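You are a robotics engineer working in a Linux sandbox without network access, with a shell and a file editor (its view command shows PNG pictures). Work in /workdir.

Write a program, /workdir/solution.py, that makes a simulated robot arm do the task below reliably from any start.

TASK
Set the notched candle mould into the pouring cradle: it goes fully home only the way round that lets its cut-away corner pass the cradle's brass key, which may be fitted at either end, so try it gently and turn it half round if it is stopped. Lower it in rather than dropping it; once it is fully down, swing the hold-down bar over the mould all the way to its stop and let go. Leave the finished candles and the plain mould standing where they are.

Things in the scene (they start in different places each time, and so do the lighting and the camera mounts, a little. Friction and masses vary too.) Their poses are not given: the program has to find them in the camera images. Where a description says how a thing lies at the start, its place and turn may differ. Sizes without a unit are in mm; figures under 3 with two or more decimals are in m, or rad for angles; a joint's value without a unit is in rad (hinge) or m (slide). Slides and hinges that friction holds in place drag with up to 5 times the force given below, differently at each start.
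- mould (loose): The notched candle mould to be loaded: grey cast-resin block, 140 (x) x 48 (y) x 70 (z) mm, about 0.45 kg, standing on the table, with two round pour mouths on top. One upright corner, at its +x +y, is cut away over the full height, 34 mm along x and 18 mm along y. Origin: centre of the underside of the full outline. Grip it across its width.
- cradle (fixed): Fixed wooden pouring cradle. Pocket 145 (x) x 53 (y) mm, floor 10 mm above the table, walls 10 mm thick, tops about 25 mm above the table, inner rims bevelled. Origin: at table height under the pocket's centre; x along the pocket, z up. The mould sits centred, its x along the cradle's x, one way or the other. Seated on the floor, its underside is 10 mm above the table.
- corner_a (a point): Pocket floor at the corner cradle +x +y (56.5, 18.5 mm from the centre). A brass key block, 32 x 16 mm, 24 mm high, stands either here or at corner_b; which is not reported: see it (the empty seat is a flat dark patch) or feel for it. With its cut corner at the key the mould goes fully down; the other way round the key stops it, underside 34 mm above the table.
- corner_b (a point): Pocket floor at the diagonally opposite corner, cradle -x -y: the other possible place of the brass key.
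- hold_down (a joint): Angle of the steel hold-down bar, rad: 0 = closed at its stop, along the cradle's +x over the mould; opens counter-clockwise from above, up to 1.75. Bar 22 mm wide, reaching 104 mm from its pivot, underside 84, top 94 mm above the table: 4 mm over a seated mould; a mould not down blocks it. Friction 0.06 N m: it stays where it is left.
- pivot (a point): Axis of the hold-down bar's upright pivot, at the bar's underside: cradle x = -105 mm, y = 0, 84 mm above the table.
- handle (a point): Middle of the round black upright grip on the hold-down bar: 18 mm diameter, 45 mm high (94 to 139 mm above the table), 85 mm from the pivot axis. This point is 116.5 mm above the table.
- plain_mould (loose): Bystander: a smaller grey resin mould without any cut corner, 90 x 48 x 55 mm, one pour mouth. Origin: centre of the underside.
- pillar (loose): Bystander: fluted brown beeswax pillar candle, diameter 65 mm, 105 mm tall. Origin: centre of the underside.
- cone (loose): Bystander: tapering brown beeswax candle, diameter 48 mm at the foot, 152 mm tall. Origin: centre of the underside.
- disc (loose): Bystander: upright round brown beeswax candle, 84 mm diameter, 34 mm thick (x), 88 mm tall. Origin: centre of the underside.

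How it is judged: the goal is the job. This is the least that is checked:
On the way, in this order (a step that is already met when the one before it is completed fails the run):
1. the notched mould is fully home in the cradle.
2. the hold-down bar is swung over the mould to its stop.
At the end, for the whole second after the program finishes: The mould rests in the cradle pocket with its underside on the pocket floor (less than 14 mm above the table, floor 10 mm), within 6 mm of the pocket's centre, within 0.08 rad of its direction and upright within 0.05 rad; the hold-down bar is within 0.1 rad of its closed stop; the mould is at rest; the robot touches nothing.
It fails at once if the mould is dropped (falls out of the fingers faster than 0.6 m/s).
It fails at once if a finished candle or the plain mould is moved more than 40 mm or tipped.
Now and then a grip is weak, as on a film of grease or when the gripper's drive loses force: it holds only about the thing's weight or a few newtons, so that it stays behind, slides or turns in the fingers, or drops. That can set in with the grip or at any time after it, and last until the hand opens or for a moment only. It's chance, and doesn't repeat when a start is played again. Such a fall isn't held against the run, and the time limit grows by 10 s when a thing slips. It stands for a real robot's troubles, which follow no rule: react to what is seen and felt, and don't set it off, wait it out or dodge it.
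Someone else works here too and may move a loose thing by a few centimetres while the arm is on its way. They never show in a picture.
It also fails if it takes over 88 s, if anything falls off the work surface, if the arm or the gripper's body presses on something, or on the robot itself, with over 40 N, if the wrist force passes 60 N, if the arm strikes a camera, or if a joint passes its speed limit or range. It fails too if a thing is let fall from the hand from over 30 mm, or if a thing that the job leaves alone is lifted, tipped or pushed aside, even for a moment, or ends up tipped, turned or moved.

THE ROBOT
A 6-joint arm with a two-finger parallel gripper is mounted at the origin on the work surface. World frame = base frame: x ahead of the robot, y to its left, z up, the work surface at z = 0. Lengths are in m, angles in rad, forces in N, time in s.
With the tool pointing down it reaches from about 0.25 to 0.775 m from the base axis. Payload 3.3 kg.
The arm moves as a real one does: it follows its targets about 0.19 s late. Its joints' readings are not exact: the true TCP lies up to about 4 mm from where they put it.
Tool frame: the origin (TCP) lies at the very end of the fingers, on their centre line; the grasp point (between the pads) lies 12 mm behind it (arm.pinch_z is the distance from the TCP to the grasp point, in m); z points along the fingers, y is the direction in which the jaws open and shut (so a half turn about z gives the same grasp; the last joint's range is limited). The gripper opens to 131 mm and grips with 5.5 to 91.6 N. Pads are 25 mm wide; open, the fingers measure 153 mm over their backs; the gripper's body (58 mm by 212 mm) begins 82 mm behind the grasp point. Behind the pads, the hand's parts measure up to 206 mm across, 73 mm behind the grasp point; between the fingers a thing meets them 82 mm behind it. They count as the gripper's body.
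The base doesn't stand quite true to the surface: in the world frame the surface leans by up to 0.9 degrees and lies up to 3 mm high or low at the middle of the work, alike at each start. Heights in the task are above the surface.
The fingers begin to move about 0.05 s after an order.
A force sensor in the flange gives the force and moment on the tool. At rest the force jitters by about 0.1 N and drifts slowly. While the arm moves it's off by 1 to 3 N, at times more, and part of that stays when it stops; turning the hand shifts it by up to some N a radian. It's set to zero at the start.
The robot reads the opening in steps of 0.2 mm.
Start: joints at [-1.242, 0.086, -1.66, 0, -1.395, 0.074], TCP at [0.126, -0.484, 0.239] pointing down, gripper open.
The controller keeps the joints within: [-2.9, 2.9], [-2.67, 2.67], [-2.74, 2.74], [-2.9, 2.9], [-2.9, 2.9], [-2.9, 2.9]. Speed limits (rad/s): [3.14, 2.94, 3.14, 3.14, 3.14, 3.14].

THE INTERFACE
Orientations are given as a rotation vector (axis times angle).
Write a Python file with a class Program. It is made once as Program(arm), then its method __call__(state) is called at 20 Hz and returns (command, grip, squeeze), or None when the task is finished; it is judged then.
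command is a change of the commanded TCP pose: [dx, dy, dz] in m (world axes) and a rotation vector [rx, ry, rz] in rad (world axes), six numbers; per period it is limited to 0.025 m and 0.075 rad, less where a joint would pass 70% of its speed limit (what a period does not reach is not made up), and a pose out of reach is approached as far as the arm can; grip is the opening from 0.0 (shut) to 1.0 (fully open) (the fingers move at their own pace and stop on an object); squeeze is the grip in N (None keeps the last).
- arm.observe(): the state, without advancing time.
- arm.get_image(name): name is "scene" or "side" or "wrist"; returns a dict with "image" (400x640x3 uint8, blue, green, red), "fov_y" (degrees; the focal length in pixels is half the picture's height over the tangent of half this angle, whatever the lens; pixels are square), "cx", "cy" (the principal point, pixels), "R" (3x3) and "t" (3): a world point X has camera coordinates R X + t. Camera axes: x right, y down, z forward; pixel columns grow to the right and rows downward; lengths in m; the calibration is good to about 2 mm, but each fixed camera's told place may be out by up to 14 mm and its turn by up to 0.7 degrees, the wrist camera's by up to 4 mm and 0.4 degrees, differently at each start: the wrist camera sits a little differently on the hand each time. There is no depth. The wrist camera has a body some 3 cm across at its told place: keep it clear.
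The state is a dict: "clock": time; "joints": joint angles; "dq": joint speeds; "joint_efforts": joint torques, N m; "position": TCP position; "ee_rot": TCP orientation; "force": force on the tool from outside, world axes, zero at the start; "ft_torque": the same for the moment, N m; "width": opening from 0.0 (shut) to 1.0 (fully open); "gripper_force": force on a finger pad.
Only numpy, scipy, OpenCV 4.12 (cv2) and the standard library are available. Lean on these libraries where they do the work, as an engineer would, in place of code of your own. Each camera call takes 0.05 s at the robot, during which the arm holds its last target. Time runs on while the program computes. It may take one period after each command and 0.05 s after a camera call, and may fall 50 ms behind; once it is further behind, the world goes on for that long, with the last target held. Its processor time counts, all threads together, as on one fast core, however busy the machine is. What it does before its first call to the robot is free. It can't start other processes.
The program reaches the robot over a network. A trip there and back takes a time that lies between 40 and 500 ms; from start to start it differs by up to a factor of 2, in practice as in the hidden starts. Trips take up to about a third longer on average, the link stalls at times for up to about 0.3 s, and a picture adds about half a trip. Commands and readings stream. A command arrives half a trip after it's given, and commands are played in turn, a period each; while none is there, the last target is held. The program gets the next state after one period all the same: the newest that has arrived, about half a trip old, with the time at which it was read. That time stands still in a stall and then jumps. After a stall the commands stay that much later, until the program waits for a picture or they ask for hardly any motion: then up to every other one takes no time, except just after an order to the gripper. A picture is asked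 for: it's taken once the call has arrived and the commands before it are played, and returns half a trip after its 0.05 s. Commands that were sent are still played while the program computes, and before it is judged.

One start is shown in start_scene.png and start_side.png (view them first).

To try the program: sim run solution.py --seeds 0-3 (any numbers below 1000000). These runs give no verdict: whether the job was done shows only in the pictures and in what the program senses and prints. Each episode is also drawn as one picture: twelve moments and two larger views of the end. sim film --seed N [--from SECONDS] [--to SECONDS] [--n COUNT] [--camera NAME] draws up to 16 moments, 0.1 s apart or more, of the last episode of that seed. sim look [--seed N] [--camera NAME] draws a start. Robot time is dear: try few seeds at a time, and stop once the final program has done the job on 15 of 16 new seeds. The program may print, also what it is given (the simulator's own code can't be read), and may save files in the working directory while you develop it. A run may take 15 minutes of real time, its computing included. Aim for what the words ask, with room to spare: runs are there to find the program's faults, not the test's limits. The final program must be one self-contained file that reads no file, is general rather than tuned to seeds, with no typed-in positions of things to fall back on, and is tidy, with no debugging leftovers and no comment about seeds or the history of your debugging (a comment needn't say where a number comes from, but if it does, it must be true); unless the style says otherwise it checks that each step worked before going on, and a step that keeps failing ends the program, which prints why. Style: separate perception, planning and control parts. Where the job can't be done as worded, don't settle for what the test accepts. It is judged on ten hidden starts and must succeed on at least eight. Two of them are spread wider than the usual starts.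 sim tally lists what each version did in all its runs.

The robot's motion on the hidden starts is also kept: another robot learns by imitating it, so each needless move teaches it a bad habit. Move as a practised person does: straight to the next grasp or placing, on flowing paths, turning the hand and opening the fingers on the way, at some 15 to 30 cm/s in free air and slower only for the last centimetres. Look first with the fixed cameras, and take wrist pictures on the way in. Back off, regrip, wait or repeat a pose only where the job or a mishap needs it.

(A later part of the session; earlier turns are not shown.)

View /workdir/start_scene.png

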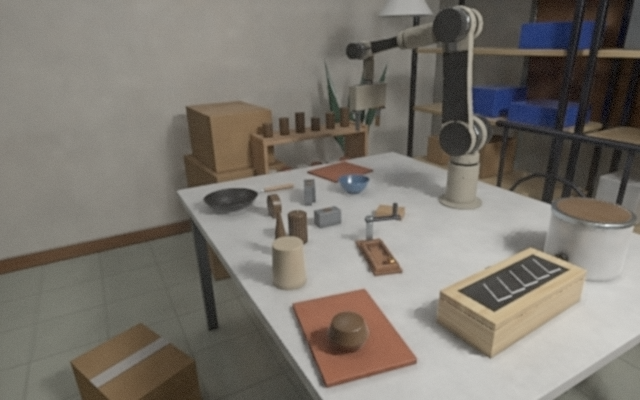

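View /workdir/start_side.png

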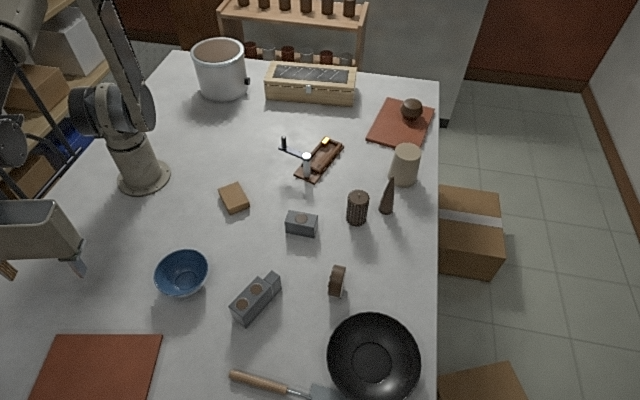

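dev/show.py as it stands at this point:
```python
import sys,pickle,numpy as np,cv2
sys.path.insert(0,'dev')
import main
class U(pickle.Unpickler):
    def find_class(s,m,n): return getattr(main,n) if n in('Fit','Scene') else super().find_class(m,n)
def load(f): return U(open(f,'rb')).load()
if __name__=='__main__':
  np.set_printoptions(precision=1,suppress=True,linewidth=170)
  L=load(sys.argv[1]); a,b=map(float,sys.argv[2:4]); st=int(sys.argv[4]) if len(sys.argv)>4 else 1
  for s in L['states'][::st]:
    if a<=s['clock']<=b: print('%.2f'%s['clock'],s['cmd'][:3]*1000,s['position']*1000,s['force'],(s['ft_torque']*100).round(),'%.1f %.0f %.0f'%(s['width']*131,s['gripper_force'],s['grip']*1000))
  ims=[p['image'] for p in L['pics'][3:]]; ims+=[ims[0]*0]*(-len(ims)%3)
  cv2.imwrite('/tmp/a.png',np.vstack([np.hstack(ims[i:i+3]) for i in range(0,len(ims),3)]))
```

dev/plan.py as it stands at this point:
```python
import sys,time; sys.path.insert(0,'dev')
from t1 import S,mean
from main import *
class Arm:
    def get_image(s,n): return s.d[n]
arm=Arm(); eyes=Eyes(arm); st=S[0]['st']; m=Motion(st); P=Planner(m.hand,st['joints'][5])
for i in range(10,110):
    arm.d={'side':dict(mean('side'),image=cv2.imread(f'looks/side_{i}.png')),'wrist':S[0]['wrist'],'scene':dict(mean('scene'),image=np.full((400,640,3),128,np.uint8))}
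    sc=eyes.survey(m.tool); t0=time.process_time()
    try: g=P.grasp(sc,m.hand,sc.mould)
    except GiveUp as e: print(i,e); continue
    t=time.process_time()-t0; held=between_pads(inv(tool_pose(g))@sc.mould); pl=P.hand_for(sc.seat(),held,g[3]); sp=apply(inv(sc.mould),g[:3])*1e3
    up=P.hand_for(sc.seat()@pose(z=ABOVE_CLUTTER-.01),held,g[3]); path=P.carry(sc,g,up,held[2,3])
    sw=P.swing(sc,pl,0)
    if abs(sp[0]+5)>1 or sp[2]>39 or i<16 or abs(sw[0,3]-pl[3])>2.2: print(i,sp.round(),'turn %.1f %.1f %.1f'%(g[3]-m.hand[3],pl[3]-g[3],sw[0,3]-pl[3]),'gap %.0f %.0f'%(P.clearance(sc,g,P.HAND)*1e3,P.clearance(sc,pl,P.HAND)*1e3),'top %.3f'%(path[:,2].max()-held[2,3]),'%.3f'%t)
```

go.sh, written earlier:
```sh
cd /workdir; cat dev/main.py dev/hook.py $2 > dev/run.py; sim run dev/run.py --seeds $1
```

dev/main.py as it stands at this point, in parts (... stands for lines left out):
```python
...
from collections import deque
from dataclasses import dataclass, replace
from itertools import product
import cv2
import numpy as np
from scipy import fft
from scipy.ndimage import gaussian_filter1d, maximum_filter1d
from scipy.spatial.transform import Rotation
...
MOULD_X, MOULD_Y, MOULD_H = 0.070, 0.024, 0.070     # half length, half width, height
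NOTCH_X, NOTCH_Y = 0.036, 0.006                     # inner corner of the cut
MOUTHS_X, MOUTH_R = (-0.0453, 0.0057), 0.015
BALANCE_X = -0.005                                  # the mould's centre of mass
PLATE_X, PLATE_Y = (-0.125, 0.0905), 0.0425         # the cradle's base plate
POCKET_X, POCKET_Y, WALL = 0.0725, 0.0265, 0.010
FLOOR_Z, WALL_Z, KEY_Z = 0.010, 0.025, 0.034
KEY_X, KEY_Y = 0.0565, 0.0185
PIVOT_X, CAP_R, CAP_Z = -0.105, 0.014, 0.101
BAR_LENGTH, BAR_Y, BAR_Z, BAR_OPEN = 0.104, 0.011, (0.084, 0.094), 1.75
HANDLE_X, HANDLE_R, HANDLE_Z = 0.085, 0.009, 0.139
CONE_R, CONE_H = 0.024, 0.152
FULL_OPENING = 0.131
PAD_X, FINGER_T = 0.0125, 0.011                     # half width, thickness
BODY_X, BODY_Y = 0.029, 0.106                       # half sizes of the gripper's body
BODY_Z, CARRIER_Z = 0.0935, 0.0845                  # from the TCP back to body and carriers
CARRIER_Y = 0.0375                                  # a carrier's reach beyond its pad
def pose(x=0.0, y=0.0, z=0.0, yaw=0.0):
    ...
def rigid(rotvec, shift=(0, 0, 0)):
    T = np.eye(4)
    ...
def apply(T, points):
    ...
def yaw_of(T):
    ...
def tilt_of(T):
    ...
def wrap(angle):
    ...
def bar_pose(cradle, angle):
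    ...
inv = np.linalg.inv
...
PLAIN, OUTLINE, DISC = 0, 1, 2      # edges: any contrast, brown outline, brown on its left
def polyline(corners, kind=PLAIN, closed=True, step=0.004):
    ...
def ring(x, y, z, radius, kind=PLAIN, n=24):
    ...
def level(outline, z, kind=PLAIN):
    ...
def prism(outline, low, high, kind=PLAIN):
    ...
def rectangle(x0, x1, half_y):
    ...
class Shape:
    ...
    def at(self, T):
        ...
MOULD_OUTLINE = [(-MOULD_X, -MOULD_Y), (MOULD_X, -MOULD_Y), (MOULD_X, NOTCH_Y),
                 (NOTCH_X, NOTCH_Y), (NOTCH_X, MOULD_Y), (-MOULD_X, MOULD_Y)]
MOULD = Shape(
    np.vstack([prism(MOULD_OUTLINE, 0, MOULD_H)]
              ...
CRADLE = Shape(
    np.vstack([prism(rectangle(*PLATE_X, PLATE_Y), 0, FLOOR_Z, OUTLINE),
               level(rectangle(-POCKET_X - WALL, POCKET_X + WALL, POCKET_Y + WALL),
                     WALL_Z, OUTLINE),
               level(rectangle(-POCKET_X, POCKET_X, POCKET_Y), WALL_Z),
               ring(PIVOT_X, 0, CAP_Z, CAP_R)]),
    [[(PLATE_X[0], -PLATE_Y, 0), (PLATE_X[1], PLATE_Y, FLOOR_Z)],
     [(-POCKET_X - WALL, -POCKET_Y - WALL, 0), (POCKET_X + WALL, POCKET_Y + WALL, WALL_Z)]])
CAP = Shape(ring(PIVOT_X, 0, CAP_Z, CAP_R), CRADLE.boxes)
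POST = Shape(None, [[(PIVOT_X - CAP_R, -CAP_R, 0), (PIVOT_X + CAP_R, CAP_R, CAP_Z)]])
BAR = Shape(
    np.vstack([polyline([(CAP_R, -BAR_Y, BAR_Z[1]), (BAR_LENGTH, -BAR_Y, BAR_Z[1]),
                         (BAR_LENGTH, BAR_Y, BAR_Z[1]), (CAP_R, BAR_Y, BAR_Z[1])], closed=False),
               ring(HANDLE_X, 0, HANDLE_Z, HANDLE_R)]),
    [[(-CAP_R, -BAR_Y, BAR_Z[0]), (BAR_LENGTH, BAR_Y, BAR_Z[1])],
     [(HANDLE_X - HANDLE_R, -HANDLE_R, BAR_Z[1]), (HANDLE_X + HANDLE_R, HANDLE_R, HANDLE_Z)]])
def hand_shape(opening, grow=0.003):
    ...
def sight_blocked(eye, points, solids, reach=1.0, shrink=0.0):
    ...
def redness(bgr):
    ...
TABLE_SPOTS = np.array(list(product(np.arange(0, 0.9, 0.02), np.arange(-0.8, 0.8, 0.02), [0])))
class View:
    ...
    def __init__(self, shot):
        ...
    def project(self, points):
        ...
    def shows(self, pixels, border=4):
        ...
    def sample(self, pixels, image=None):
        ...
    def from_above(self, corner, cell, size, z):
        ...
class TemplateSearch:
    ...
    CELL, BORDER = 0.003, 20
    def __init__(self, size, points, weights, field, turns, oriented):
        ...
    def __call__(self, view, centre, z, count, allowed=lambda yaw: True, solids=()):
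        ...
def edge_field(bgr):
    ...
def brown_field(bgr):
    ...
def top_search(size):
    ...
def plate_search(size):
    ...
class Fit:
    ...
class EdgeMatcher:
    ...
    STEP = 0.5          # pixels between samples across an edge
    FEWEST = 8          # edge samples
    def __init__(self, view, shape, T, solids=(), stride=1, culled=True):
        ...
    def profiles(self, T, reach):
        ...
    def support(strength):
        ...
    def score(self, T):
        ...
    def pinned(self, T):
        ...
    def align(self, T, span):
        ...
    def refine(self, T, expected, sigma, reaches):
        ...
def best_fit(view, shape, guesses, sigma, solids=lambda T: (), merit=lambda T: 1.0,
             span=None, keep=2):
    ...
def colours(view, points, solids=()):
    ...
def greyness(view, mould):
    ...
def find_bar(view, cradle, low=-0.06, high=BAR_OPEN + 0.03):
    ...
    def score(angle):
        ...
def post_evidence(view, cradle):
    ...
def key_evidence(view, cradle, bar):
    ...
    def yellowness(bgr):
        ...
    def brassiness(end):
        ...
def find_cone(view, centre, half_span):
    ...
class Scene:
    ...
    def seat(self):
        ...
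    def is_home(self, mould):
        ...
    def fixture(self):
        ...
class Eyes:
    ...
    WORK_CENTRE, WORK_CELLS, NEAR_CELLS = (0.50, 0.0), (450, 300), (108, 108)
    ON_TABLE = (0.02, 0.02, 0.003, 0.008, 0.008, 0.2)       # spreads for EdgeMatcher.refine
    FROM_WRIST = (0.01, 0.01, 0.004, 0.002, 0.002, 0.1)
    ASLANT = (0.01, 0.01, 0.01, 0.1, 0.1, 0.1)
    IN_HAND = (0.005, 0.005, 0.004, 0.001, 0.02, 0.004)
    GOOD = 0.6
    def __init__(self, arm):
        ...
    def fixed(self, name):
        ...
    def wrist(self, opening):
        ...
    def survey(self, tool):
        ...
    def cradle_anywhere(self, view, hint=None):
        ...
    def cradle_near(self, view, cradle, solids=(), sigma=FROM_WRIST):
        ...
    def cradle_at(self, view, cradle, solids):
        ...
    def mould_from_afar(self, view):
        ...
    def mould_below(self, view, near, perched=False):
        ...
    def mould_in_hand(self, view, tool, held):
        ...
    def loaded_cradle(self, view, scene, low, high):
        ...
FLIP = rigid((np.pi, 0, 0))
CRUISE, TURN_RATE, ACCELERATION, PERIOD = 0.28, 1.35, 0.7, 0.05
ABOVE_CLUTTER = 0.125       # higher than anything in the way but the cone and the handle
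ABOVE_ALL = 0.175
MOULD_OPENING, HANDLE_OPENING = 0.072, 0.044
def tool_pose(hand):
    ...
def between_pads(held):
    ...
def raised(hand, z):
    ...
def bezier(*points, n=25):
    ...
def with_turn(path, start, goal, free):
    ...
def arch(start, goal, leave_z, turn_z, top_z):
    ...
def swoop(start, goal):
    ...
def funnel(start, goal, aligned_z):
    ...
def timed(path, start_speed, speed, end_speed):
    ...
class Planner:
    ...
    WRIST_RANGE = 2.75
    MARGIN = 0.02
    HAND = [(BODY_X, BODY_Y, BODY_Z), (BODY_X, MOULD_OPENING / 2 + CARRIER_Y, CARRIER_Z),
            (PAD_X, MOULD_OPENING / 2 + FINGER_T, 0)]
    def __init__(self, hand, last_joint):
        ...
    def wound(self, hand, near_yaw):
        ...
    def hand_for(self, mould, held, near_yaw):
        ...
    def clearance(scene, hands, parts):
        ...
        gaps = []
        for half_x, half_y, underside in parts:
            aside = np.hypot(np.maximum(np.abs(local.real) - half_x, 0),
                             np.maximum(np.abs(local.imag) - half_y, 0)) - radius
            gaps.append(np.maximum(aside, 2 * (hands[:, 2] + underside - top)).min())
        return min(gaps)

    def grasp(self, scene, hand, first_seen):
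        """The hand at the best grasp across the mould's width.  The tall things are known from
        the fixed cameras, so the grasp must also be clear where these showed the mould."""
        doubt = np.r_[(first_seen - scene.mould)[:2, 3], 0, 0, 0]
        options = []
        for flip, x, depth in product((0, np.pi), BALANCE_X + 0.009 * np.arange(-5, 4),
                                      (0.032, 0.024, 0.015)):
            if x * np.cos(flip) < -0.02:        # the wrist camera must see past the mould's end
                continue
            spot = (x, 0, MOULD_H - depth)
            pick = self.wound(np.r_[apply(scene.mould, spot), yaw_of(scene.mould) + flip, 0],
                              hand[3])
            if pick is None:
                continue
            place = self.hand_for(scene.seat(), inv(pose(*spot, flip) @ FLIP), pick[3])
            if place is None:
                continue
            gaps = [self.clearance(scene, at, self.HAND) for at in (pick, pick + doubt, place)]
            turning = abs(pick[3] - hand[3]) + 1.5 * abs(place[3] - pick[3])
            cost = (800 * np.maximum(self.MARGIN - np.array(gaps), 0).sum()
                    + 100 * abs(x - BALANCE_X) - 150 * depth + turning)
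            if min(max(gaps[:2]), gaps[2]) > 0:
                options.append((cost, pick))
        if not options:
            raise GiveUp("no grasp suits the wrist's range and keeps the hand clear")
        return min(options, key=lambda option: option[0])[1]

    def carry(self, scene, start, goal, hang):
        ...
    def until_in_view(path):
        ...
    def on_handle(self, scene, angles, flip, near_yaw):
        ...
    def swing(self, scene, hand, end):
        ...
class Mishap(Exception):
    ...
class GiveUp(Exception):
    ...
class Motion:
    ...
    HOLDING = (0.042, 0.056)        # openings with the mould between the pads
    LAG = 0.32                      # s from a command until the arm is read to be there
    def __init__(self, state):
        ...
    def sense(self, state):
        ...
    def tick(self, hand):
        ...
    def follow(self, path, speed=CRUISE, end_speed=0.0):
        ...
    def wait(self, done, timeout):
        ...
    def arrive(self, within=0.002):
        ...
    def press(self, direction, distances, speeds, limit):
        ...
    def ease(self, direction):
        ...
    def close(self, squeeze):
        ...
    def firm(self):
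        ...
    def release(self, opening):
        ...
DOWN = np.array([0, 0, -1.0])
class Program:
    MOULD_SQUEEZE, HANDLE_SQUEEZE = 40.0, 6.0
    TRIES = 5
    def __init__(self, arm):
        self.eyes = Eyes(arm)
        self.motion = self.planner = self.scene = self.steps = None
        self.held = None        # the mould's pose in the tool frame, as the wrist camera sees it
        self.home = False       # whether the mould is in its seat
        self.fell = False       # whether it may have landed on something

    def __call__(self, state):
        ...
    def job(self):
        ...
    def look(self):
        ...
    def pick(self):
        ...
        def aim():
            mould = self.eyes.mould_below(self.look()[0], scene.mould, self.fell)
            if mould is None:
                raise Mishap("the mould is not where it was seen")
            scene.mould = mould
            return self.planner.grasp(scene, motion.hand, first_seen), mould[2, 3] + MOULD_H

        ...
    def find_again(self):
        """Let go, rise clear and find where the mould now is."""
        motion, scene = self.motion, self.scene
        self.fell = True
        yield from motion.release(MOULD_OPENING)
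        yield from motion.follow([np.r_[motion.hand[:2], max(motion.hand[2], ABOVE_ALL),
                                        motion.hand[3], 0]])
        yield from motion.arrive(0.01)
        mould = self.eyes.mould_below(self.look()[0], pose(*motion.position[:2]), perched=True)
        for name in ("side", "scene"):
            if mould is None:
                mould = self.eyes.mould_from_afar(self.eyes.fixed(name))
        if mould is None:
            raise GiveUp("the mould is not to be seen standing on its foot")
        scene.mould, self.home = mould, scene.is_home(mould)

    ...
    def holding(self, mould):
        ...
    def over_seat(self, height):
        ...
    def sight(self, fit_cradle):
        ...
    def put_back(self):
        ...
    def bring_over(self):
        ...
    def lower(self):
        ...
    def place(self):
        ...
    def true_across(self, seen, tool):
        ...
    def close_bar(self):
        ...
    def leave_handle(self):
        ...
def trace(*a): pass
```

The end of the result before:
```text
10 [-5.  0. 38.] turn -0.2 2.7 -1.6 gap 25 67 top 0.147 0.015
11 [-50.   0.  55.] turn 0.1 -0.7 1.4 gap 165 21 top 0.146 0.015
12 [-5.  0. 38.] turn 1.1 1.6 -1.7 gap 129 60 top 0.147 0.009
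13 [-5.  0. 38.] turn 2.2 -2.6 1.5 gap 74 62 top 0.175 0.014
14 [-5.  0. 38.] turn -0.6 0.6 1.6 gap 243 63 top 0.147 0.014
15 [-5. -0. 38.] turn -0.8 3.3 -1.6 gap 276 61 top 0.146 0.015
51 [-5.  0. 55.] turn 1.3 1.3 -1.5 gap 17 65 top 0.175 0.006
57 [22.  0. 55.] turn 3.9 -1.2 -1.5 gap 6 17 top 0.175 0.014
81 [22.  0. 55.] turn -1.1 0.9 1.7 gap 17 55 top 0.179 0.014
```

```bash
cd /workdir; cat > dev/turn.py <<'E'
_Q=Program
class Program(_Q):
    n=0
    def __call__(s,st):
        c=super().__call__(st)
        if c and s.motion.loaded:
            s.n+=1
            if 20<=s.n<23: c=(c[0],c[1],5.5)
        return c
E
cat dev/wrongkey.py - > dev/perch.py <<'E'
_Q=Program
class Program(_Q):
    n=0
    def __call__(s,st):
        c=super().__call__(st); m=s.motion
        if c and m.loaded and s.n==0 and len(LOG['pics'])>=7 and (m.tool@s.held)[2,3]-s.scene.cradle[2,3]<.046: s.n=1
        if s.n==1:
            c=(c[0],.07/.131,c[2])
            if not m.loaded: s.n=2
            elif st['width']*131>52: m.HOLDING=(1,1)
        if s.n==2: m.HOLDING=Motion.HOLDING
        return c
E
F='mould_from_afar\|survey\|drawn\| scene'; bash dev/go.sh 37,57 | grep -v "$F\|mould_in_hand Fit"; bash dev/go.sh 11 dev/turn.py | grep -v "$F";  bash dev/go.sh 18 dev/perch.py | grep -v "$F"
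```

```text
seed 37: ran (19.67 s, 0.24 s of it while the program computed)
  peaks (forces smoothed over 0.04 s; joint_speed as a share of its limit): {'wrist_N': 15.75, 'joint_speed': 0.46}
  printed:
    3.2 mould_below Fit(<563.4 -120.3 -0.9 0.0 -0.0 102.5> s=0.90 n=209 p=63)
    3.9 mould_below Fit(<563.7 -120.1 -0.6 -0.0 -0.0 102.5> s=0.96 n=159 p=63)
    8.3 sight <-4.9 -1.1 38.6 180.0 -0.7 -179.9> Fit(<595.7 236.4 2.2 -0.4 0.2 98.9> s=0.97 n=130 p=33)
    9.2 sight <-5.0 -1.1 38.6 180.0 -0.6 -179.9> Fit(<596.0 235.5 3.8 -0.4 0.2 99.0> s=0.99 n=64 p=29)
    11.9 lowered <0.2 -0.1 -1.0 -0.4 0.0 0.0> True [ 7.3332 -3.7028  0.9198]
    14.1 loaded <597.1 236.8 2.1 -0.4 0.2 99.0> 1.395 0.919 Fit(<597.8 238.6 9.9 0.4 -0.2 -80.9> s=0.98 n=176 p=62) <-1.6 1.0 -2.2 0.0 -0.0 0.1>
    17.3 swung True [-7.6815 -4.245   6.146 ] [-0.0202 -0.0005  0.109 ]
    18.1 loaded <597.2 236.7 2.1 -0.4 0.2 98.9> -0.005 0.946 Fit(<598.3 238.3 11.7 0.4 -0.2 -81.2> s=0.97 n=50 p=8) <-1.4 1.3 -0.4 0.0 -0.0 -0.1>
    The mould is home and the bar is at its stop.
    /workdir/data/r4607613217.pkl
seed 57: ran (22.78 s, 0.23 s of it while the program computed)
  peaks (forces smoothed over 0.04 s; joint_speed as a share of its limit): {'wrist_N': 15.45, 'joint_speed': 0.46}
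  printed:
    4.2 mould_below Fit(<521.2 -52.1 -6.4 -0.0 0.0 148.5> s=0.87 n=123 p=35)
    8.1 mould_below Fit(<518.5 -49.6 1.2 -0.0 -0.0 149.6> s=0.91 n=93 p=39)
    11.5 sight <-2.8 -0.6 59.2 -180.0 0.1 -179.9> Fit(<675.2 115.9 2.9 -0.1 -0.1 83.7> s=0.90 n=39 p=14)
    12.3 sight <-3.8 -0.7 59.4 180.0 0.8 -179.8> Fit(<677.6 115.7 5.6 -0.1 -0.0 82.3> s=0.95 n=86 p=27)
    14.8 lowered <-0.4 -0.2 0.6 0.1 0.1 0.0> True [-1.4489  1.1791  3.3895]
    16.9 loaded <679.6 118.3 6.5 -0.1 -0.1 82.3> 1.645 0.972 Fit(<680.2 118.0 15.0 -0.1 -0.1 82.4> s=0.96 n=190 p=60) <-0.2 -0.7 -1.6 0.0 0.0 0.1>
    20.4 swung True [-7.2058 -3.6766  8.4527] [-0.0177 -0.0005  0.1097]
    21.2 loaded <677.7 116.2 5.7 -0.1 -0.0 82.2> 0.000 0.952 Fit(<678.0 115.4 16.1 -0.1 -0.0 82.4> s=0.95 n=86 p=18) <-0.8 -0.5 0.4 -0.0 0.0 0.1>
    The mould is home and the bar is at its stop.
    /workdir/data/r4609534507.pkl
2 run
seed 11: ran (28.13 s, 0.35 s of it while the program computed)
  peaks (forces smoothed over 0.04 s; joint_speed as a share of its limit): {'wrist_N': 26.94, 'joint_speed': 0.43}
  printed:
    2.7 mould_below Fit(<477.6 -187.9 -2.6 0.0 0.0 108.9> s=0.88 n=182 p=60)
    3.4 mould_below Fit(<476.8 -189.0 -1.0 0.0 -0.0 109.1> s=0.98 n=124 p=52)
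    6.7 mould_in_hand Fit(<639.2 76.5 148.1 -0.2 0.2 70.7> s=0.24 n=67 p=8)
    6.7 mould_in_hand wide Fit(<630.2 51.6 135.5 -0.2 26.4 70.5> s=0.95 n=92 p=34)
    Mishap: the mould has turned in the fingers.
    13.1 mould_below Fit(<475.4 -190.1 -0.1 0.0 0.0 109.1> s=0.97 n=165 p=66)
    13.4 mould_below Fit(<475.3 -190.1 -0.3 0.0 0.0 109.0> s=0.96 n=160 p=60)
    14.1 mould_below Fit(<475.7 -190.1 -1.0 0.0 -0.0 109.0> s=0.98 n=127 p=53)
    17.4 mould_in_hand Fit(<638.1 75.5 147.2 -0.2 -0.0 70.6> s=0.98 n=76 p=31)
    17.4 sight <-32.2 1.3 36.9 -180.0 0.0 -180.0> Fit(<650.8 112.5 0.9 0.1 -0.2 68.2> s=0.85 n=60 p=25)
    18.1 mould_in_hand Fit(<651.5 111.6 66.3 -0.0 -0.0 68.2> s=0.97 n=76 p=31)
    18.1 sight <-32.1 1.3 36.8 180.0 -0.1 -180.0> Fit(<650.7 111.1 1.3 0.1 -0.1 68.4> s=0.96 n=89 p=33)
    20.5 lowered <-0.2 -0.3 2.2 -0.2 0.0 -0.0> True [-2.7108  0.6368  6.7624]
    22.5 loaded <646.2 107.4 -0.1 0.1 -0.1 68.6> 1.435 0.974 Fit(<646.9 108.7 6.7 0.1 -0.1 67.8> s=0.92 n=190 p=61) <1.5 -0.2 -3.2 -0.0 -0.0 -0.8>
    25.8 swung True [-8.9281  6.8397  1.8742] [-0.0206 -0.0018  0.1094]
    26.6 loaded <650.5 111.1 3.5 0.2 -0.1 68.1> 0.000 0.943 Fit(<650.8 112.3 8.8 0.2 -0.1 68.0> s=0.96 n=82 p=19) <1.3 0.2 -4.7 -0.0 0.0 -0.2>
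    The mould is home and the bar is at its stop.
    /workdir/data/r4627141517.pkl
1 run
seed 18: ran (18.54 s, 2.23 s of it while the program computed)
  peaks (forces smoothed over 0.04 s; joint_speed as a share of its limit): {'wrist_N': 6.59, 'joint_speed': 0.2}; upsets: ['mould was moved 35 mm at 3.5 s']
  printed:
    3.5 mould_below Fit(<628.4 -49.0 -1.6 -0.0 0.0 -179.9> s=0.89 n=208 p=61)
    4.3 mould_below Fit(<627.6 -51.0 4.6 -0.0 0.0 -179.7> s=0.97 n=156 p=63)
    7.6 mould_in_hand Fit(<611.5 209.3 152.0 0.3 0.8 -117.6> s=0.98 n=102 p=48)
    7.6 sight <-5.3 0.3 38.3 180.0 -0.2 -179.9> Fit(<602.0 237.6 4.2 0.1 -0.4 70.7> s=0.95 n=79 p=33)
    8.4 mould_in_hand Fit(<601.5 236.8 68.0 -0.1 0.6 -109.4> s=0.97 n=102 p=47)
    8.4 sight <-5.1 0.2 38.3 180.0 -0.3 -179.9> Fit(<603.1 236.1 4.8 0.1 -0.4 70.7> s=0.97 n=81 p=34)
    9.2 lowered <-0.8 -0.8 30.2 0.1 0.1 0.1> True [ 3.9403 -3.8155  0.6768]
    9.3 mould_in_hand Fit(<609.2 237.0 45.2 0.1 0.5 -109.3> s=0.43 n=107 p=21)
    9.3 mould_in_hand wide Fit(<613.1 260.5 17.7 0.0 29.3 -109.2> s=0.43 n=161 p=22)
    Mishap: the mould slipped out of the fingers.
    10.6 mould_below Fit(<596.2 259.0 42.6 -12.5 9.7 -111.4> s=0.44 n=217 p=26)
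    11.8 mould_below Fit(<594.1 262.6 18.9 -16.0 12.3 -113.2> s=0.43 n=211 p=23)
    Mishap: the mould is not where it was seen.
    12.3 mould_below Fit(<743.6 308.5 9.2 -15.8 -3.7 172.2> s=0.35 n=236 p=9)
    13.3 mould_below Fit(<748.0 310.7 25.5 -15.5 -9.3 174.8> s=0.27 n=242 p=6)
    Mishap: the mould is not where it was seen.
    13.8 mould_below Fit(<745.5 299.4 24.4 -3.8 -11.4 175.4> s=0.34 n=238 p=6)
    14.9 mould_below Fit(<663.5 322.5 18.8 17.7 -10.7 10.8> s=0.27 n=241 p=25)
    Mishap: the mould is not where it was seen.
    15.3 mould_below Fit(<731.2 309.9 13.3 16.1 12.9 0.1> s=0.35 n=249 p=17)
    16.1 mould_below Fit(<638.3 231.6 52.2 18.3 6.2 -116.4> s=0.44 n=215 p=32)
    Mishap: the mould is not where it was seen.
    16.5 mould_below Fit(<619.4 239.9 53.0 -3.2 5.9 -116.4> s=0.46 n=176 p=19)
    Stopped: the mould is not where it was seen, after 5 tries.
    /workdir/data/r4645017338.pkl
1 run
```

```bash
cd /workdir; python3 dev/show.py data/r4645017338.pkl 8.3 10.2 | cut -c1-120; python3 - <<'E'
import sys; sys.path.insert(0,'/workdir/dev')
from show import *
L=load('/workdir/data/r4645017338.pkl'); print([p['name'] for p in L['pics']])
ims=[L['pics'][i]['image'] for i in (6,7,8,9,10,12)]
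cv2.imwrite('/tmp/a.png',np.vstack([np.hstack(ims[:3]),np.hstack(ims[3:])]))
for t,n,a in L['trace']:
    if a[0]=='mould_from_afar': print(a[1].pose[:3,3],a[1].score)
E
python3 dev/show.py data/r4607613217.pkl 10.3 12.1 | cut -c1-120 >/tmp/o; cat /tmp/o;python3 - <<'E'
import sys; sys.path.insert(0,'/workdir/dev')
from show import *
L=load('/workdir/data/r4645017338.pkl')
ims=[L['pics'][i]['image'] for i in (6,7,8,9,10,12)]
cv2.imwrite('/tmp/a.png',np.vstack([np.hstack(ims[:3]),np.hstack(ims[3:])]))
E
```

View /tmp/a.png

```text
8.30 [603.4 242.2  94.5] [605.4 242.6 152.5] [ 3.4 -4.8 -4.2] [-7.  7. 18.] 47.8 40 0
8.35 [603.4 242.2  90.7] [604.3 242.2 143.1] [ 3.1 -4.8 -4.2] [-4.  3. 18.] 47.8 40 0
8.40 [603.4 242.2  88.5] [603.8 241.9 133.8] [ 2.9 -5.5 -4.2] [-6.  2. 20.] 47.8 40 0
8.45 [603.7 241.9  87.2] [603.5 241.8 124.8] [ 4.1 -3.5 -4.2] [-3. -1. 16.] 47.8 40 0
8.72 [603.9 241.5  85.9] [602.8 241.6  92.4] [ 3.6 -4.9 -5. ] [-5.  2. 19.] 47.8 40 0
8.78 [604.1 241.2  84.6] [603.  241.8  91. ] [ 4.3 -4.2 -4.9] [-3.  1. 20.] 47.8 40 0
8.82 [604.3 240.9  83.3] [603.2 242.1  90.4] [ 4.9 -4.2 -4. ] [-5.  1. 20.] 47.8 40 0
8.88 [604.5 240.6  82.1] [603.5 242.3  90.2] [ 4.6 -4.8 -4.2] [-4. -0. 22.] 47.8 40 0
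8.93 [604.5 240.6  82.1] [603.8 242.4  89.9] [ 4.2 -5.1 -3.8] [-5. -1. 22.] 47.8 40 0
8.97 [604.5 240.6  81.8] [603.9 242.5  89.2] [ 4.8 -4.8 -3.8] [-2. -1. 21.] 47.8 40 0
9.03 [604.5 240.6  80.8] [604.  242.4  88.2] [ 4.1 -4.2 -3.4] [-5.  1. 19.] 47.8 40 0
9.07 [604.5 240.6  79.8] [604.1 242.1  86.8] [ 4.3 -4.2 -3.7] [-4.  0. 20.] 47.8 40 0
9.12 [604.5 240.6  78.8] [604.1 241.9  85.4] [ 4.5 -4.6 -3.7] [-5.  0. 22.] 47.8 40 0
9.18 [604.5 240.6  77.8] [604.  241.7  84.1] [ 4.2 -4.4 -4. ] [-4.  1. 20.] 47.8 40 0
9.22 [604.5 240.6  82.8] [604.  241.6  83.3] [ 3.9 -3.8  0.7] [-4.  4. 18.] 50.4 0 0
9.28 [604.5 240.6  82.8] [604.5 241.6  82.9] [ 4.7 -4.3  0.5] [-15.  -6.  17.] 58.7 0 0
9.69 [604.5 240.6  83.7] [604.7 241.5  81.1] [ 5.6 -4.1  0.7] [ -2. -41.  21.] 70.0 1 72
9.74 [604.5 240.6  86.1] [604.4 241.3  81.1] [ 5.4 -4.8  1.5] [-12. -49.  22.] 70.0 1 72
9.79 [604.5 240.6  90.2] [604.2 241.1  81.1] [ 5.6 -3.7  1.3] [-10. -46.  19.] 70.0 1 72
9.84 [604.5 240.6  96. ] [604.  240.8  81.1] [ 5.5 -3.9  1.4] [ -5. -41.  18.] 70.0 1 72
9.89 [604.5 240.6 103.3] [603.8 240.5  81.1] [ 5.4 -4.1  1.2] [ -3. -38.  20.] 70.0 1 72
9.94 [604.5 240.6 112.3] [603.4 240.2  81. ] [ 5.4 -3.8  0.1] [  4. -20.  20.] 70.9 0 72
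9.99 [604.5 240.6 123. ] [602.8 239.8  81.3] [ 5.  -3.7 -0.8] [  0. -15.  17.] 71.7 0 72
10.04 [604.5 240.6 134.9] [602.2 239.4  82.8] [ 5.7 -4.5 -1.4] [ -5. -11.  19.] 71.9 0 72
10.09 [604.5 240.6 145.5] [602.1 239.3  86. ] [ 4.7 -3.9 -1.5] [ -7. -11.  16.] 72.1 0 72
10.14 [604.5 240.6 154.5] [602.5 239.4  91.1] [ 3.9 -4.1 -1.1] [ -8. -16.  17.] 72.1 0 72
10.19 [604.5 240.6 161.9] [602.9 239.6  97.9] [ 4.1 -4.5 -0.7] [-1. -1. 19.] 72.1 0 72
['side', 'scene', 'wrist', 'wrist', 'wrist', 'wrist', 'wrist', 'wrist', 'wrist', 'side', 'wrist', 'wrist', 'side', 'wrist', 'wrist', 'side', 'wrist', 'wrist', 'side', 'wrist', 'wrist', 'side']
[ 0.59796216 -0.04786906 -0.00129507] 0.9797168374061584
[ 0.64865272  0.23983571 -0.00105991] 0.6806296110153198
[6.64222178e-01 2.70337976e-01 1.07636640e-04] 0.6315591931343079
[ 0.64846376  0.23937595 -0.0011755 ] 0.7010600566864014
[ 0.6480623   0.23843679 -0.00127128] 0.6945345997810364
[ 0.64885023  0.23918266 -0.0012804 ] 0.7035090327262878
10.34 [596.  241.3  67.7] [595.7 242.1  74.6] [ 8.  -2.4 -5.5] [  3.  -7. -10.] 47.8 40 0
10.39 [596.  241.3  66.7] [595.7 241.9  73.6] [ 8.1 -2.4 -5.2] [  2.  -9. -10.] 47.8 40 0
10.44 [596.  241.3  65.7] [595.8 241.7  72.6] [ 8.4 -3.  -5.1] [ -2. -10. -12.] 47.8 40 0
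10.49 [596.  241.3  64.7] [595.9 241.5  71.6] [ 8.6 -2.7 -5.8] [ -0.  -8. -13.] 47.8 40 0
10.54 [596.  241.3  63.7] [595.9 241.3  70.6] [ 8.7 -2.9 -5.4] [ -1. -11. -11.] 47.8 40 0
10.59 [596.  241.3  62.7] [596.  241.2  69.6] [ 7.8 -2.9 -5.7] [ -2. -10. -10.] 47.8 40 0
10.64 [596.  241.3  61.7] [596.  241.1  68.6] [ 8.3 -2.  -5.7] [ -0. -10.  -9.] 47.8 40 0
10.69 [596.  241.3  60.7] [596.1 241.1  67.6] [ 8.8 -2.2 -5.4] [  1. -11.  -9.] 47.8 40 0
10.74 [596.  241.3  59.7] [596.1 241.   66.6] [ 8.1 -2.9 -5.5] [ -1. -11. -11.] 47.8 40 0
10.79 [596.  241.3  58.7] [596.1 241.   65.6] [ 8.1 -3.6 -6.4] [ -1.  -7. -13.] 47.8 40 0
10.84 [596.  241.3  57.7] [596.1 241.   64.6] [ 8.  -3.4 -5.8] [ -2.  -8. -11.] 47.8 40 0
10.89 [596.  241.3  56.7] [596.1 241.   63.6] [ 7.8 -2.7 -6. ] [-3. -7. -9.] 47.8 40 0
10.94 [596.  241.3  55.7] [596.1 241.   62.6] [ 7.9 -2.8 -6. ] [ -0.  -8. -10.] 47.8 40 0
10.99 [596.  241.3  55.7] [596.1 241.   61.6] [ 7.6 -2.5 -6.1] [  0.  -9. -11.] 47.8 40 0
11.04 [596.  241.3  55.7] [596.1 241.   60.6] [ 8.2 -2.4 -5.5] [  1. -11. -10.] 47.8 40 0
11.09 [596.  241.3  55.4] [596.1 241.   59.6] [ 8.  -2.6 -4.6] [ -0. -11.  -9.] 47.8 40 0
11.14 [596.  241.3  54.9] [596.1 241.   58.6] [ 8.1 -2.8 -4.7] [ -1. -11. -10.] 47.8 40 0
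11.19 [596.  241.3  54.4] [596.  241.   57.7] [ 7.9 -2.5 -4.5] [  1. -12. -10.] 47.8 40 0
11.24 [596.  241.3  53.9] [596.  240.9  57. ] [ 7.6 -2.3 -5. ] [ 1. -9. -8.] 47.8 40 0
11.29 [596.  241.3  53.4] [595.9 240.9  56.5] [ 7.8 -1.8 -4.8] [  0. -11.  -8.] 47.8 40 0
11.34 [596.  241.3  52.9] [596.  240.9  56.2] [ 7.9 -2.1 -4.8] [ -2. -12.  -8.] 47.8 40 0
11.39 [596.  241.3  52.4] [596.1 241.   55.9] [ 8.2 -2.5 -4.5] [  0. -12. -10.] 47.8 40 0
11.44 [596.  241.3  51.9] [596.1 241.   55.5] [ 8.  -3.2 -4.7] [ -2. -11. -11.] 47.8 40 0
11.49 [596.  241.3  51.4] [596.2 241.   55.1] [ 7.9 -2.9 -4.5] [ -1. -11. -10.] 47.8 40 0
11.54 [596.  241.3  50.9] [596.1 241.   54.6] [ 7.9 -3.2 -4.7] [ -0. -12. -10.] 47.8 40 0
11.59 [596.  241.3  50.4] [596.1 241.   54.1] [ 7.9 -2.7 -4.5] [ -0. -12. -11.] 47.8 40 0
11.64 [596.  241.3  49.9] [596.1 241.   53.6] [ 8.  -2.6 -5.2] [ -1. -11.  -9.] 47.8 40 0
11.69 [596.  241.3  49.4] [596.1 241.   53. ] [ 8.1 -2.6 -5.4] [ -1.  -9. -11.] 47.8 40 0
11.74 [596.  241.3  48.9] [596.  241.   52.5] [ 8.  -2.2 -5.4] [ 2. -9. -7.] 47.8 40 0
11.79 [596.  241.3  48.4] [596.1 241.   52. ] [ 7.7 -2.1 -5.6] [-1. -9. -9.] 47.8 40 0
11.84 [596.  241.3  47.9] [596.1 241.   51.5] [ 7.8 -2.7 -3.6] [ 3. -4. -9.] 47.8 40 0
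11.89 [596.  241.3  50.8] [596.2 241.   51.3] [ 7.3 -3.7  0.9] [ 7. 13. -4.] 47.8 40 0
11.94 [596.  241.3  50.8] [596.3 241.1  51.2] [ 6.8 -3.2  2.6] [14. 26.  2.] 47.8 40 64
11.99 [596.  241.3  50.8] [596.5 241.2  51.1] [ 6.4 -4.1  4.8] [14. 38.  4.] 47.8 40 64
12.04 [596.  241.3  50.8] [596.7 241.3  51. ] [ 7.4 -5.1  5.6] [ 5. 27. -1.] 47.8 40 64
12.09 [596.  241.3  50.8] [596.8 241.3  50.9] [ 8.7 -3.4  0. ] [-11. -14.  -8.] 48.0 1 64
```

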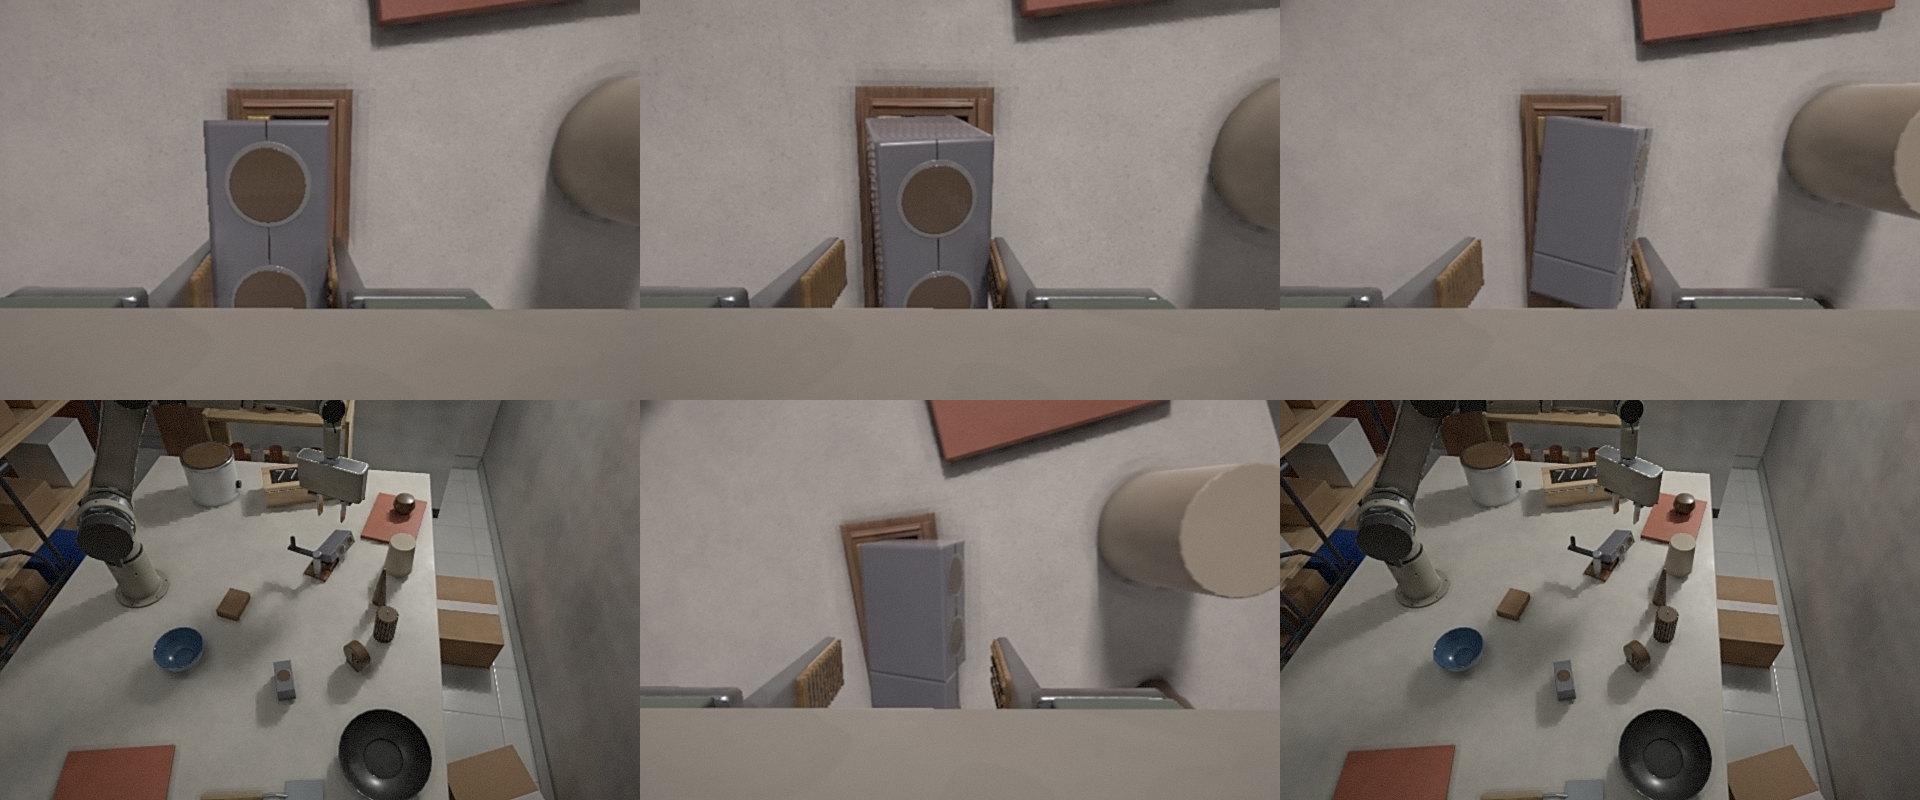

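```bash
cd /workdir; python3 - <<'E'
s=open('dev/main.py').read()
def rep(a,b):
    global s
    assert s.count(a)>=1,a
    s=s.replace(a,b)
rep("""            cost = (800 * np.maximum(self.MARGIN - np.array(gaps), 0).sum()
                    + 100 * abs(x - BALANCE_X) - 150 * depth + turning)
""","""            cost = (6 * np.sum(np.maximum(1 - np.array(gaps) / self.MARGIN, 0) ** 2)
                    + 100 * abs(x - BALANCE_X) - 150 * depth + 1.5 * turning)
            if committed and abs(pick[3] - hand[3]) > np.pi / 2:
                cost += 100
""")
rep('''    def grasp(self, scene, hand, first_seen):
        """The hand at the best grasp across the mould's width.  The tall things are known from
        the fixed cameras, so the grasp must also be clear where these showed the mould."""''','''    def grasp(self, scene, hand, first_seen, committed=False):
        """The hand at the best grasp across the mould's width.  The tall things are known from
        the fixed cameras, so the grasp should also be clear where these showed the mould.  Once
        committed, the hand keeps its way round if it can."""''')
rep("return self.planner.grasp(scene, motion.hand, first_seen), mould","return self.planner.grasp(scene, motion.hand, first_seen, True), mould")
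rep("""            if mould is None:
                raise Mishap("the mould is not where it was seen")
""","""            self.misses = self.misses + 1 if mould is None else 0
            if self.misses > 1:
                raise GiveUp("the mould is not to be seen standing on its foot")
            if mould is None:
                raise Mishap("the mould is not where it was seen")
""")
rep("        self.fell = False       # whether it may have landed on something\n","        self.fell = False       # whether it may have landed on something\n        self.misses = 0         # approaches in a row that did not find it\n")
rep("        scene.mould, self.home = mould, scene.is_home(mould)\n","""        self.home = self.held is not None and scene.is_home(mould)
        if self.home:
            self.true_across(scene.cradle, motion.tool)
        else:
            scene.mould = mould
""")
open('dev/main.py','w').write(s)
E
OMP_NUM_THREADS=1 python3 dev/plan.py | tail -n +2
cat > dev/plot.py <<'E'
import sys; sys.path.insert(0,'dev')
from show import *
from scipy.spatial.transform import Rotation as Ro
out=[]
for f in sys.argv[1:]:
    L=load(f); S=L['states']; t=np.array([s['clock'] for s in S]); k=np.r_[True,np.diff(t)>1e-6]; S=[s for s,a in zip(S,k) if a]; t=t[k]
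    p=np.array([s['position'] for s in S]); R=Ro.from_rotvec([s['ee_rot'] for s in S]); v=np.linalg.norm(np.diff(p,axis=0),axis=1)/np.diff(t); w=(R[1:]*R[:-1].inv()).magnitude()/np.diff(t)
    im=np.full((330,1600,3),255,np.uint8)
    for x in range(25): cv2.line(im,(x*70,0),(x*70,320),(225,)*3); cv2.putText(im,str(x),(x*70,328),0,.4,(0,0,0))
    for y in(0,1,2,3): cv2.line(im,(0,315-y*100),(1600,315-y*100),(225,)*3)
    for y,c in((v*1000,(0,0,255)),(w*100,(0,160,0)),(p[1:,2]*1000,(255,0,0)),([s['width']*131 for s in S[1:]],(120,120,120))): cv2.polylines(im,[np.c_[t[1:]*70,315-np.array(y)].astype(np.int32)],False,c,1,cv2.LINE_AA)
    out.append(im)
cv2.imwrite('/tmp/a.png',np.vstack(out))
E
python3 dev/plot.py data/r4607613217.pkl data/r4442720022.pkl data/r4455146990.pkl
```

View /tmp/a.png

```text
11 [-5.  0. 55.] turn 0.1 -0.7 1.4 gap 127 13 top 0.146 0.015
12 [-5.  0. 38.] turn 1.1 1.6 -1.7 gap 129 60 top 0.147 0.010
13 [-5.  0. 38.] turn 2.2 -2.6 1.5 gap 74 62 top 0.175 0.013
14 [-5.  0. 38.] turn -0.6 0.6 1.6 gap 243 63 top 0.147 0.013
15 [-5. -0. 38.] turn -0.8 3.3 -1.6 gap 276 61 top 0.146 0.014
51 [-5.  0. 55.] turn 1.3 1.3 -1.5 gap 17 65 top 0.175 0.006
57 [-5.  0. 55.] turn 0.8 -1.2 1.7 gap 2 14 top 0.175 0.013
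81 [22.  0. 38.] turn -1.1 0.9 1.7 gap 14 55 top 0.179 0.013
```

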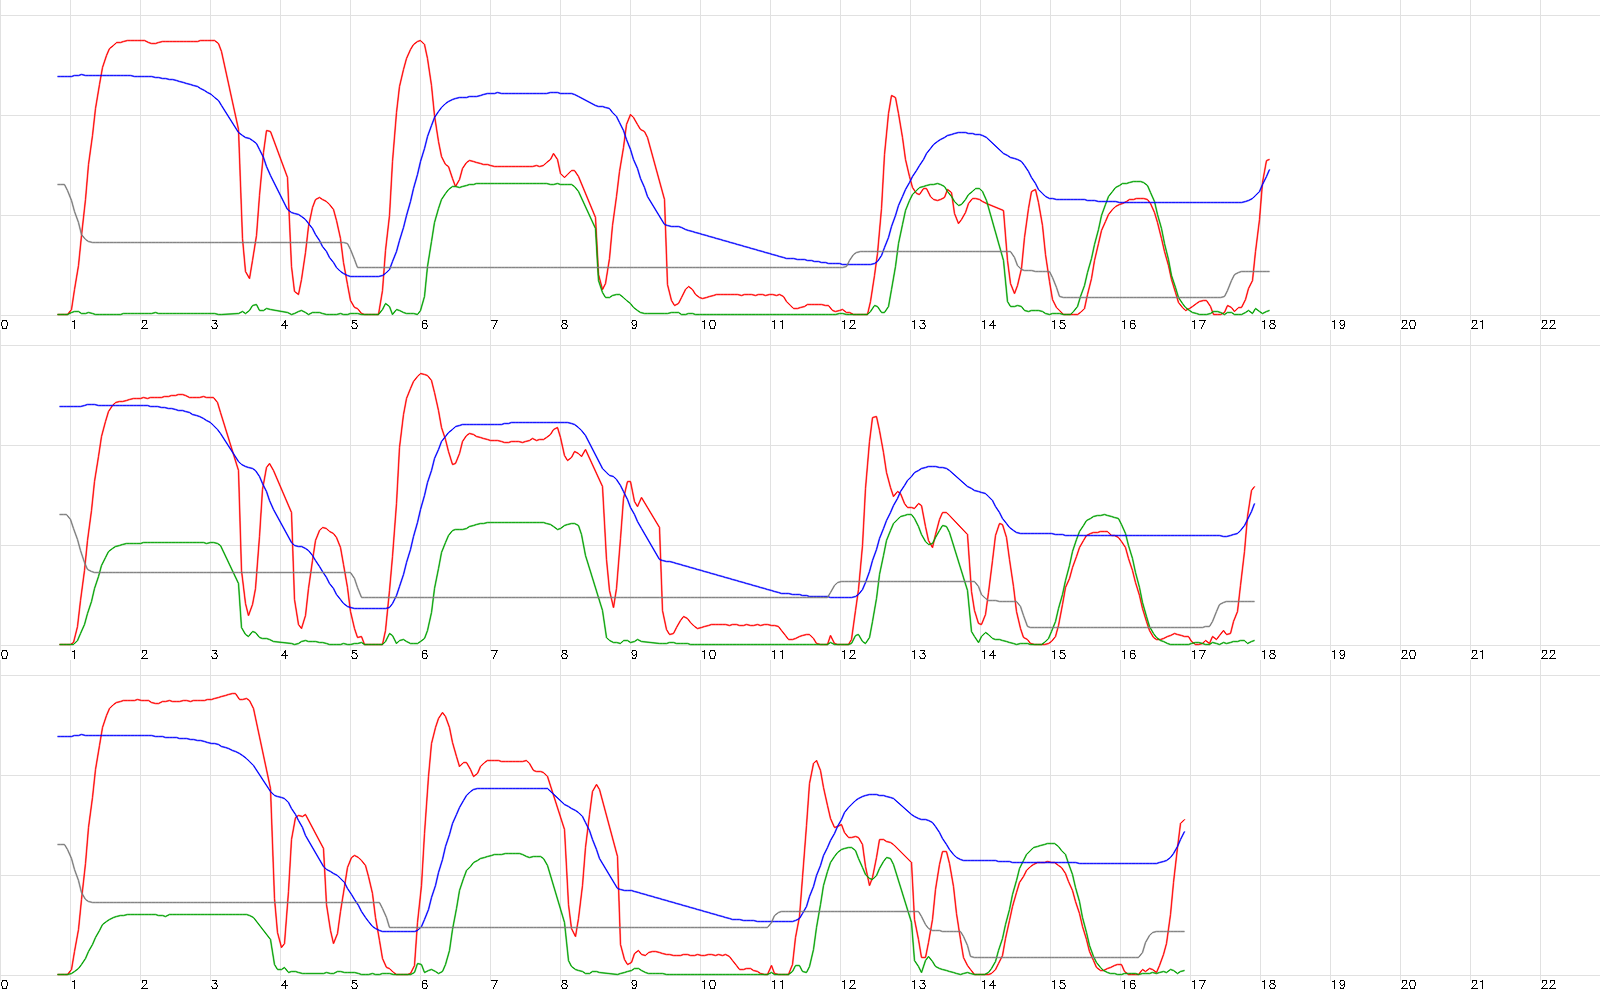

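```bash
cd /workdir; python3 - <<'E'
import sys; sys.path.insert(0,'/workdir/dev')
from show import *
for f,t in(('4110044194',3.2),('4109360222',2.2),('4187608336',2.9),('4404019149',2.9),('4455146990',3.3),('4455957232',2.9),('4645017338',3.5)):
    L=load(f'/workdir/data/r{f}.pkl'); m=[a for _,_,a in L['trace'] if a[0]=='scene'][0][1][:3,3]
    c=np.array([s['clock'] for s in L['states']]);p=np.array([s['position'] for s in L['states']])
    q=np.array([np.interp(t,c,x) for x in p.T]);print(t,(q-m).round(3),'3d %.3f xy %.3f'%(np.linalg.norm(q-m),np.linalg.norm((q-m)[:2])))
E
```

```text
3.2 [-0.025 -0.024  0.205] 3d 0.207 xy 0.035
2.2 [-0.15  -0.121  0.24 ] 3d 0.308 xy 0.193
2.9 [-0.093 -0.131  0.229] 3d 0.280 xy 0.161
2.9 [-0.124 -0.096  0.231] 3d 0.279 xy 0.157
3.3 [-0.104 -0.086  0.227] 3d 0.264 xy 0.135
2.9 [-0.149 -0.141  0.235] 3d 0.312 xy 0.205
3.5 [-0.039 -0.038  0.215] 3d 0.222 xy 0.054
```

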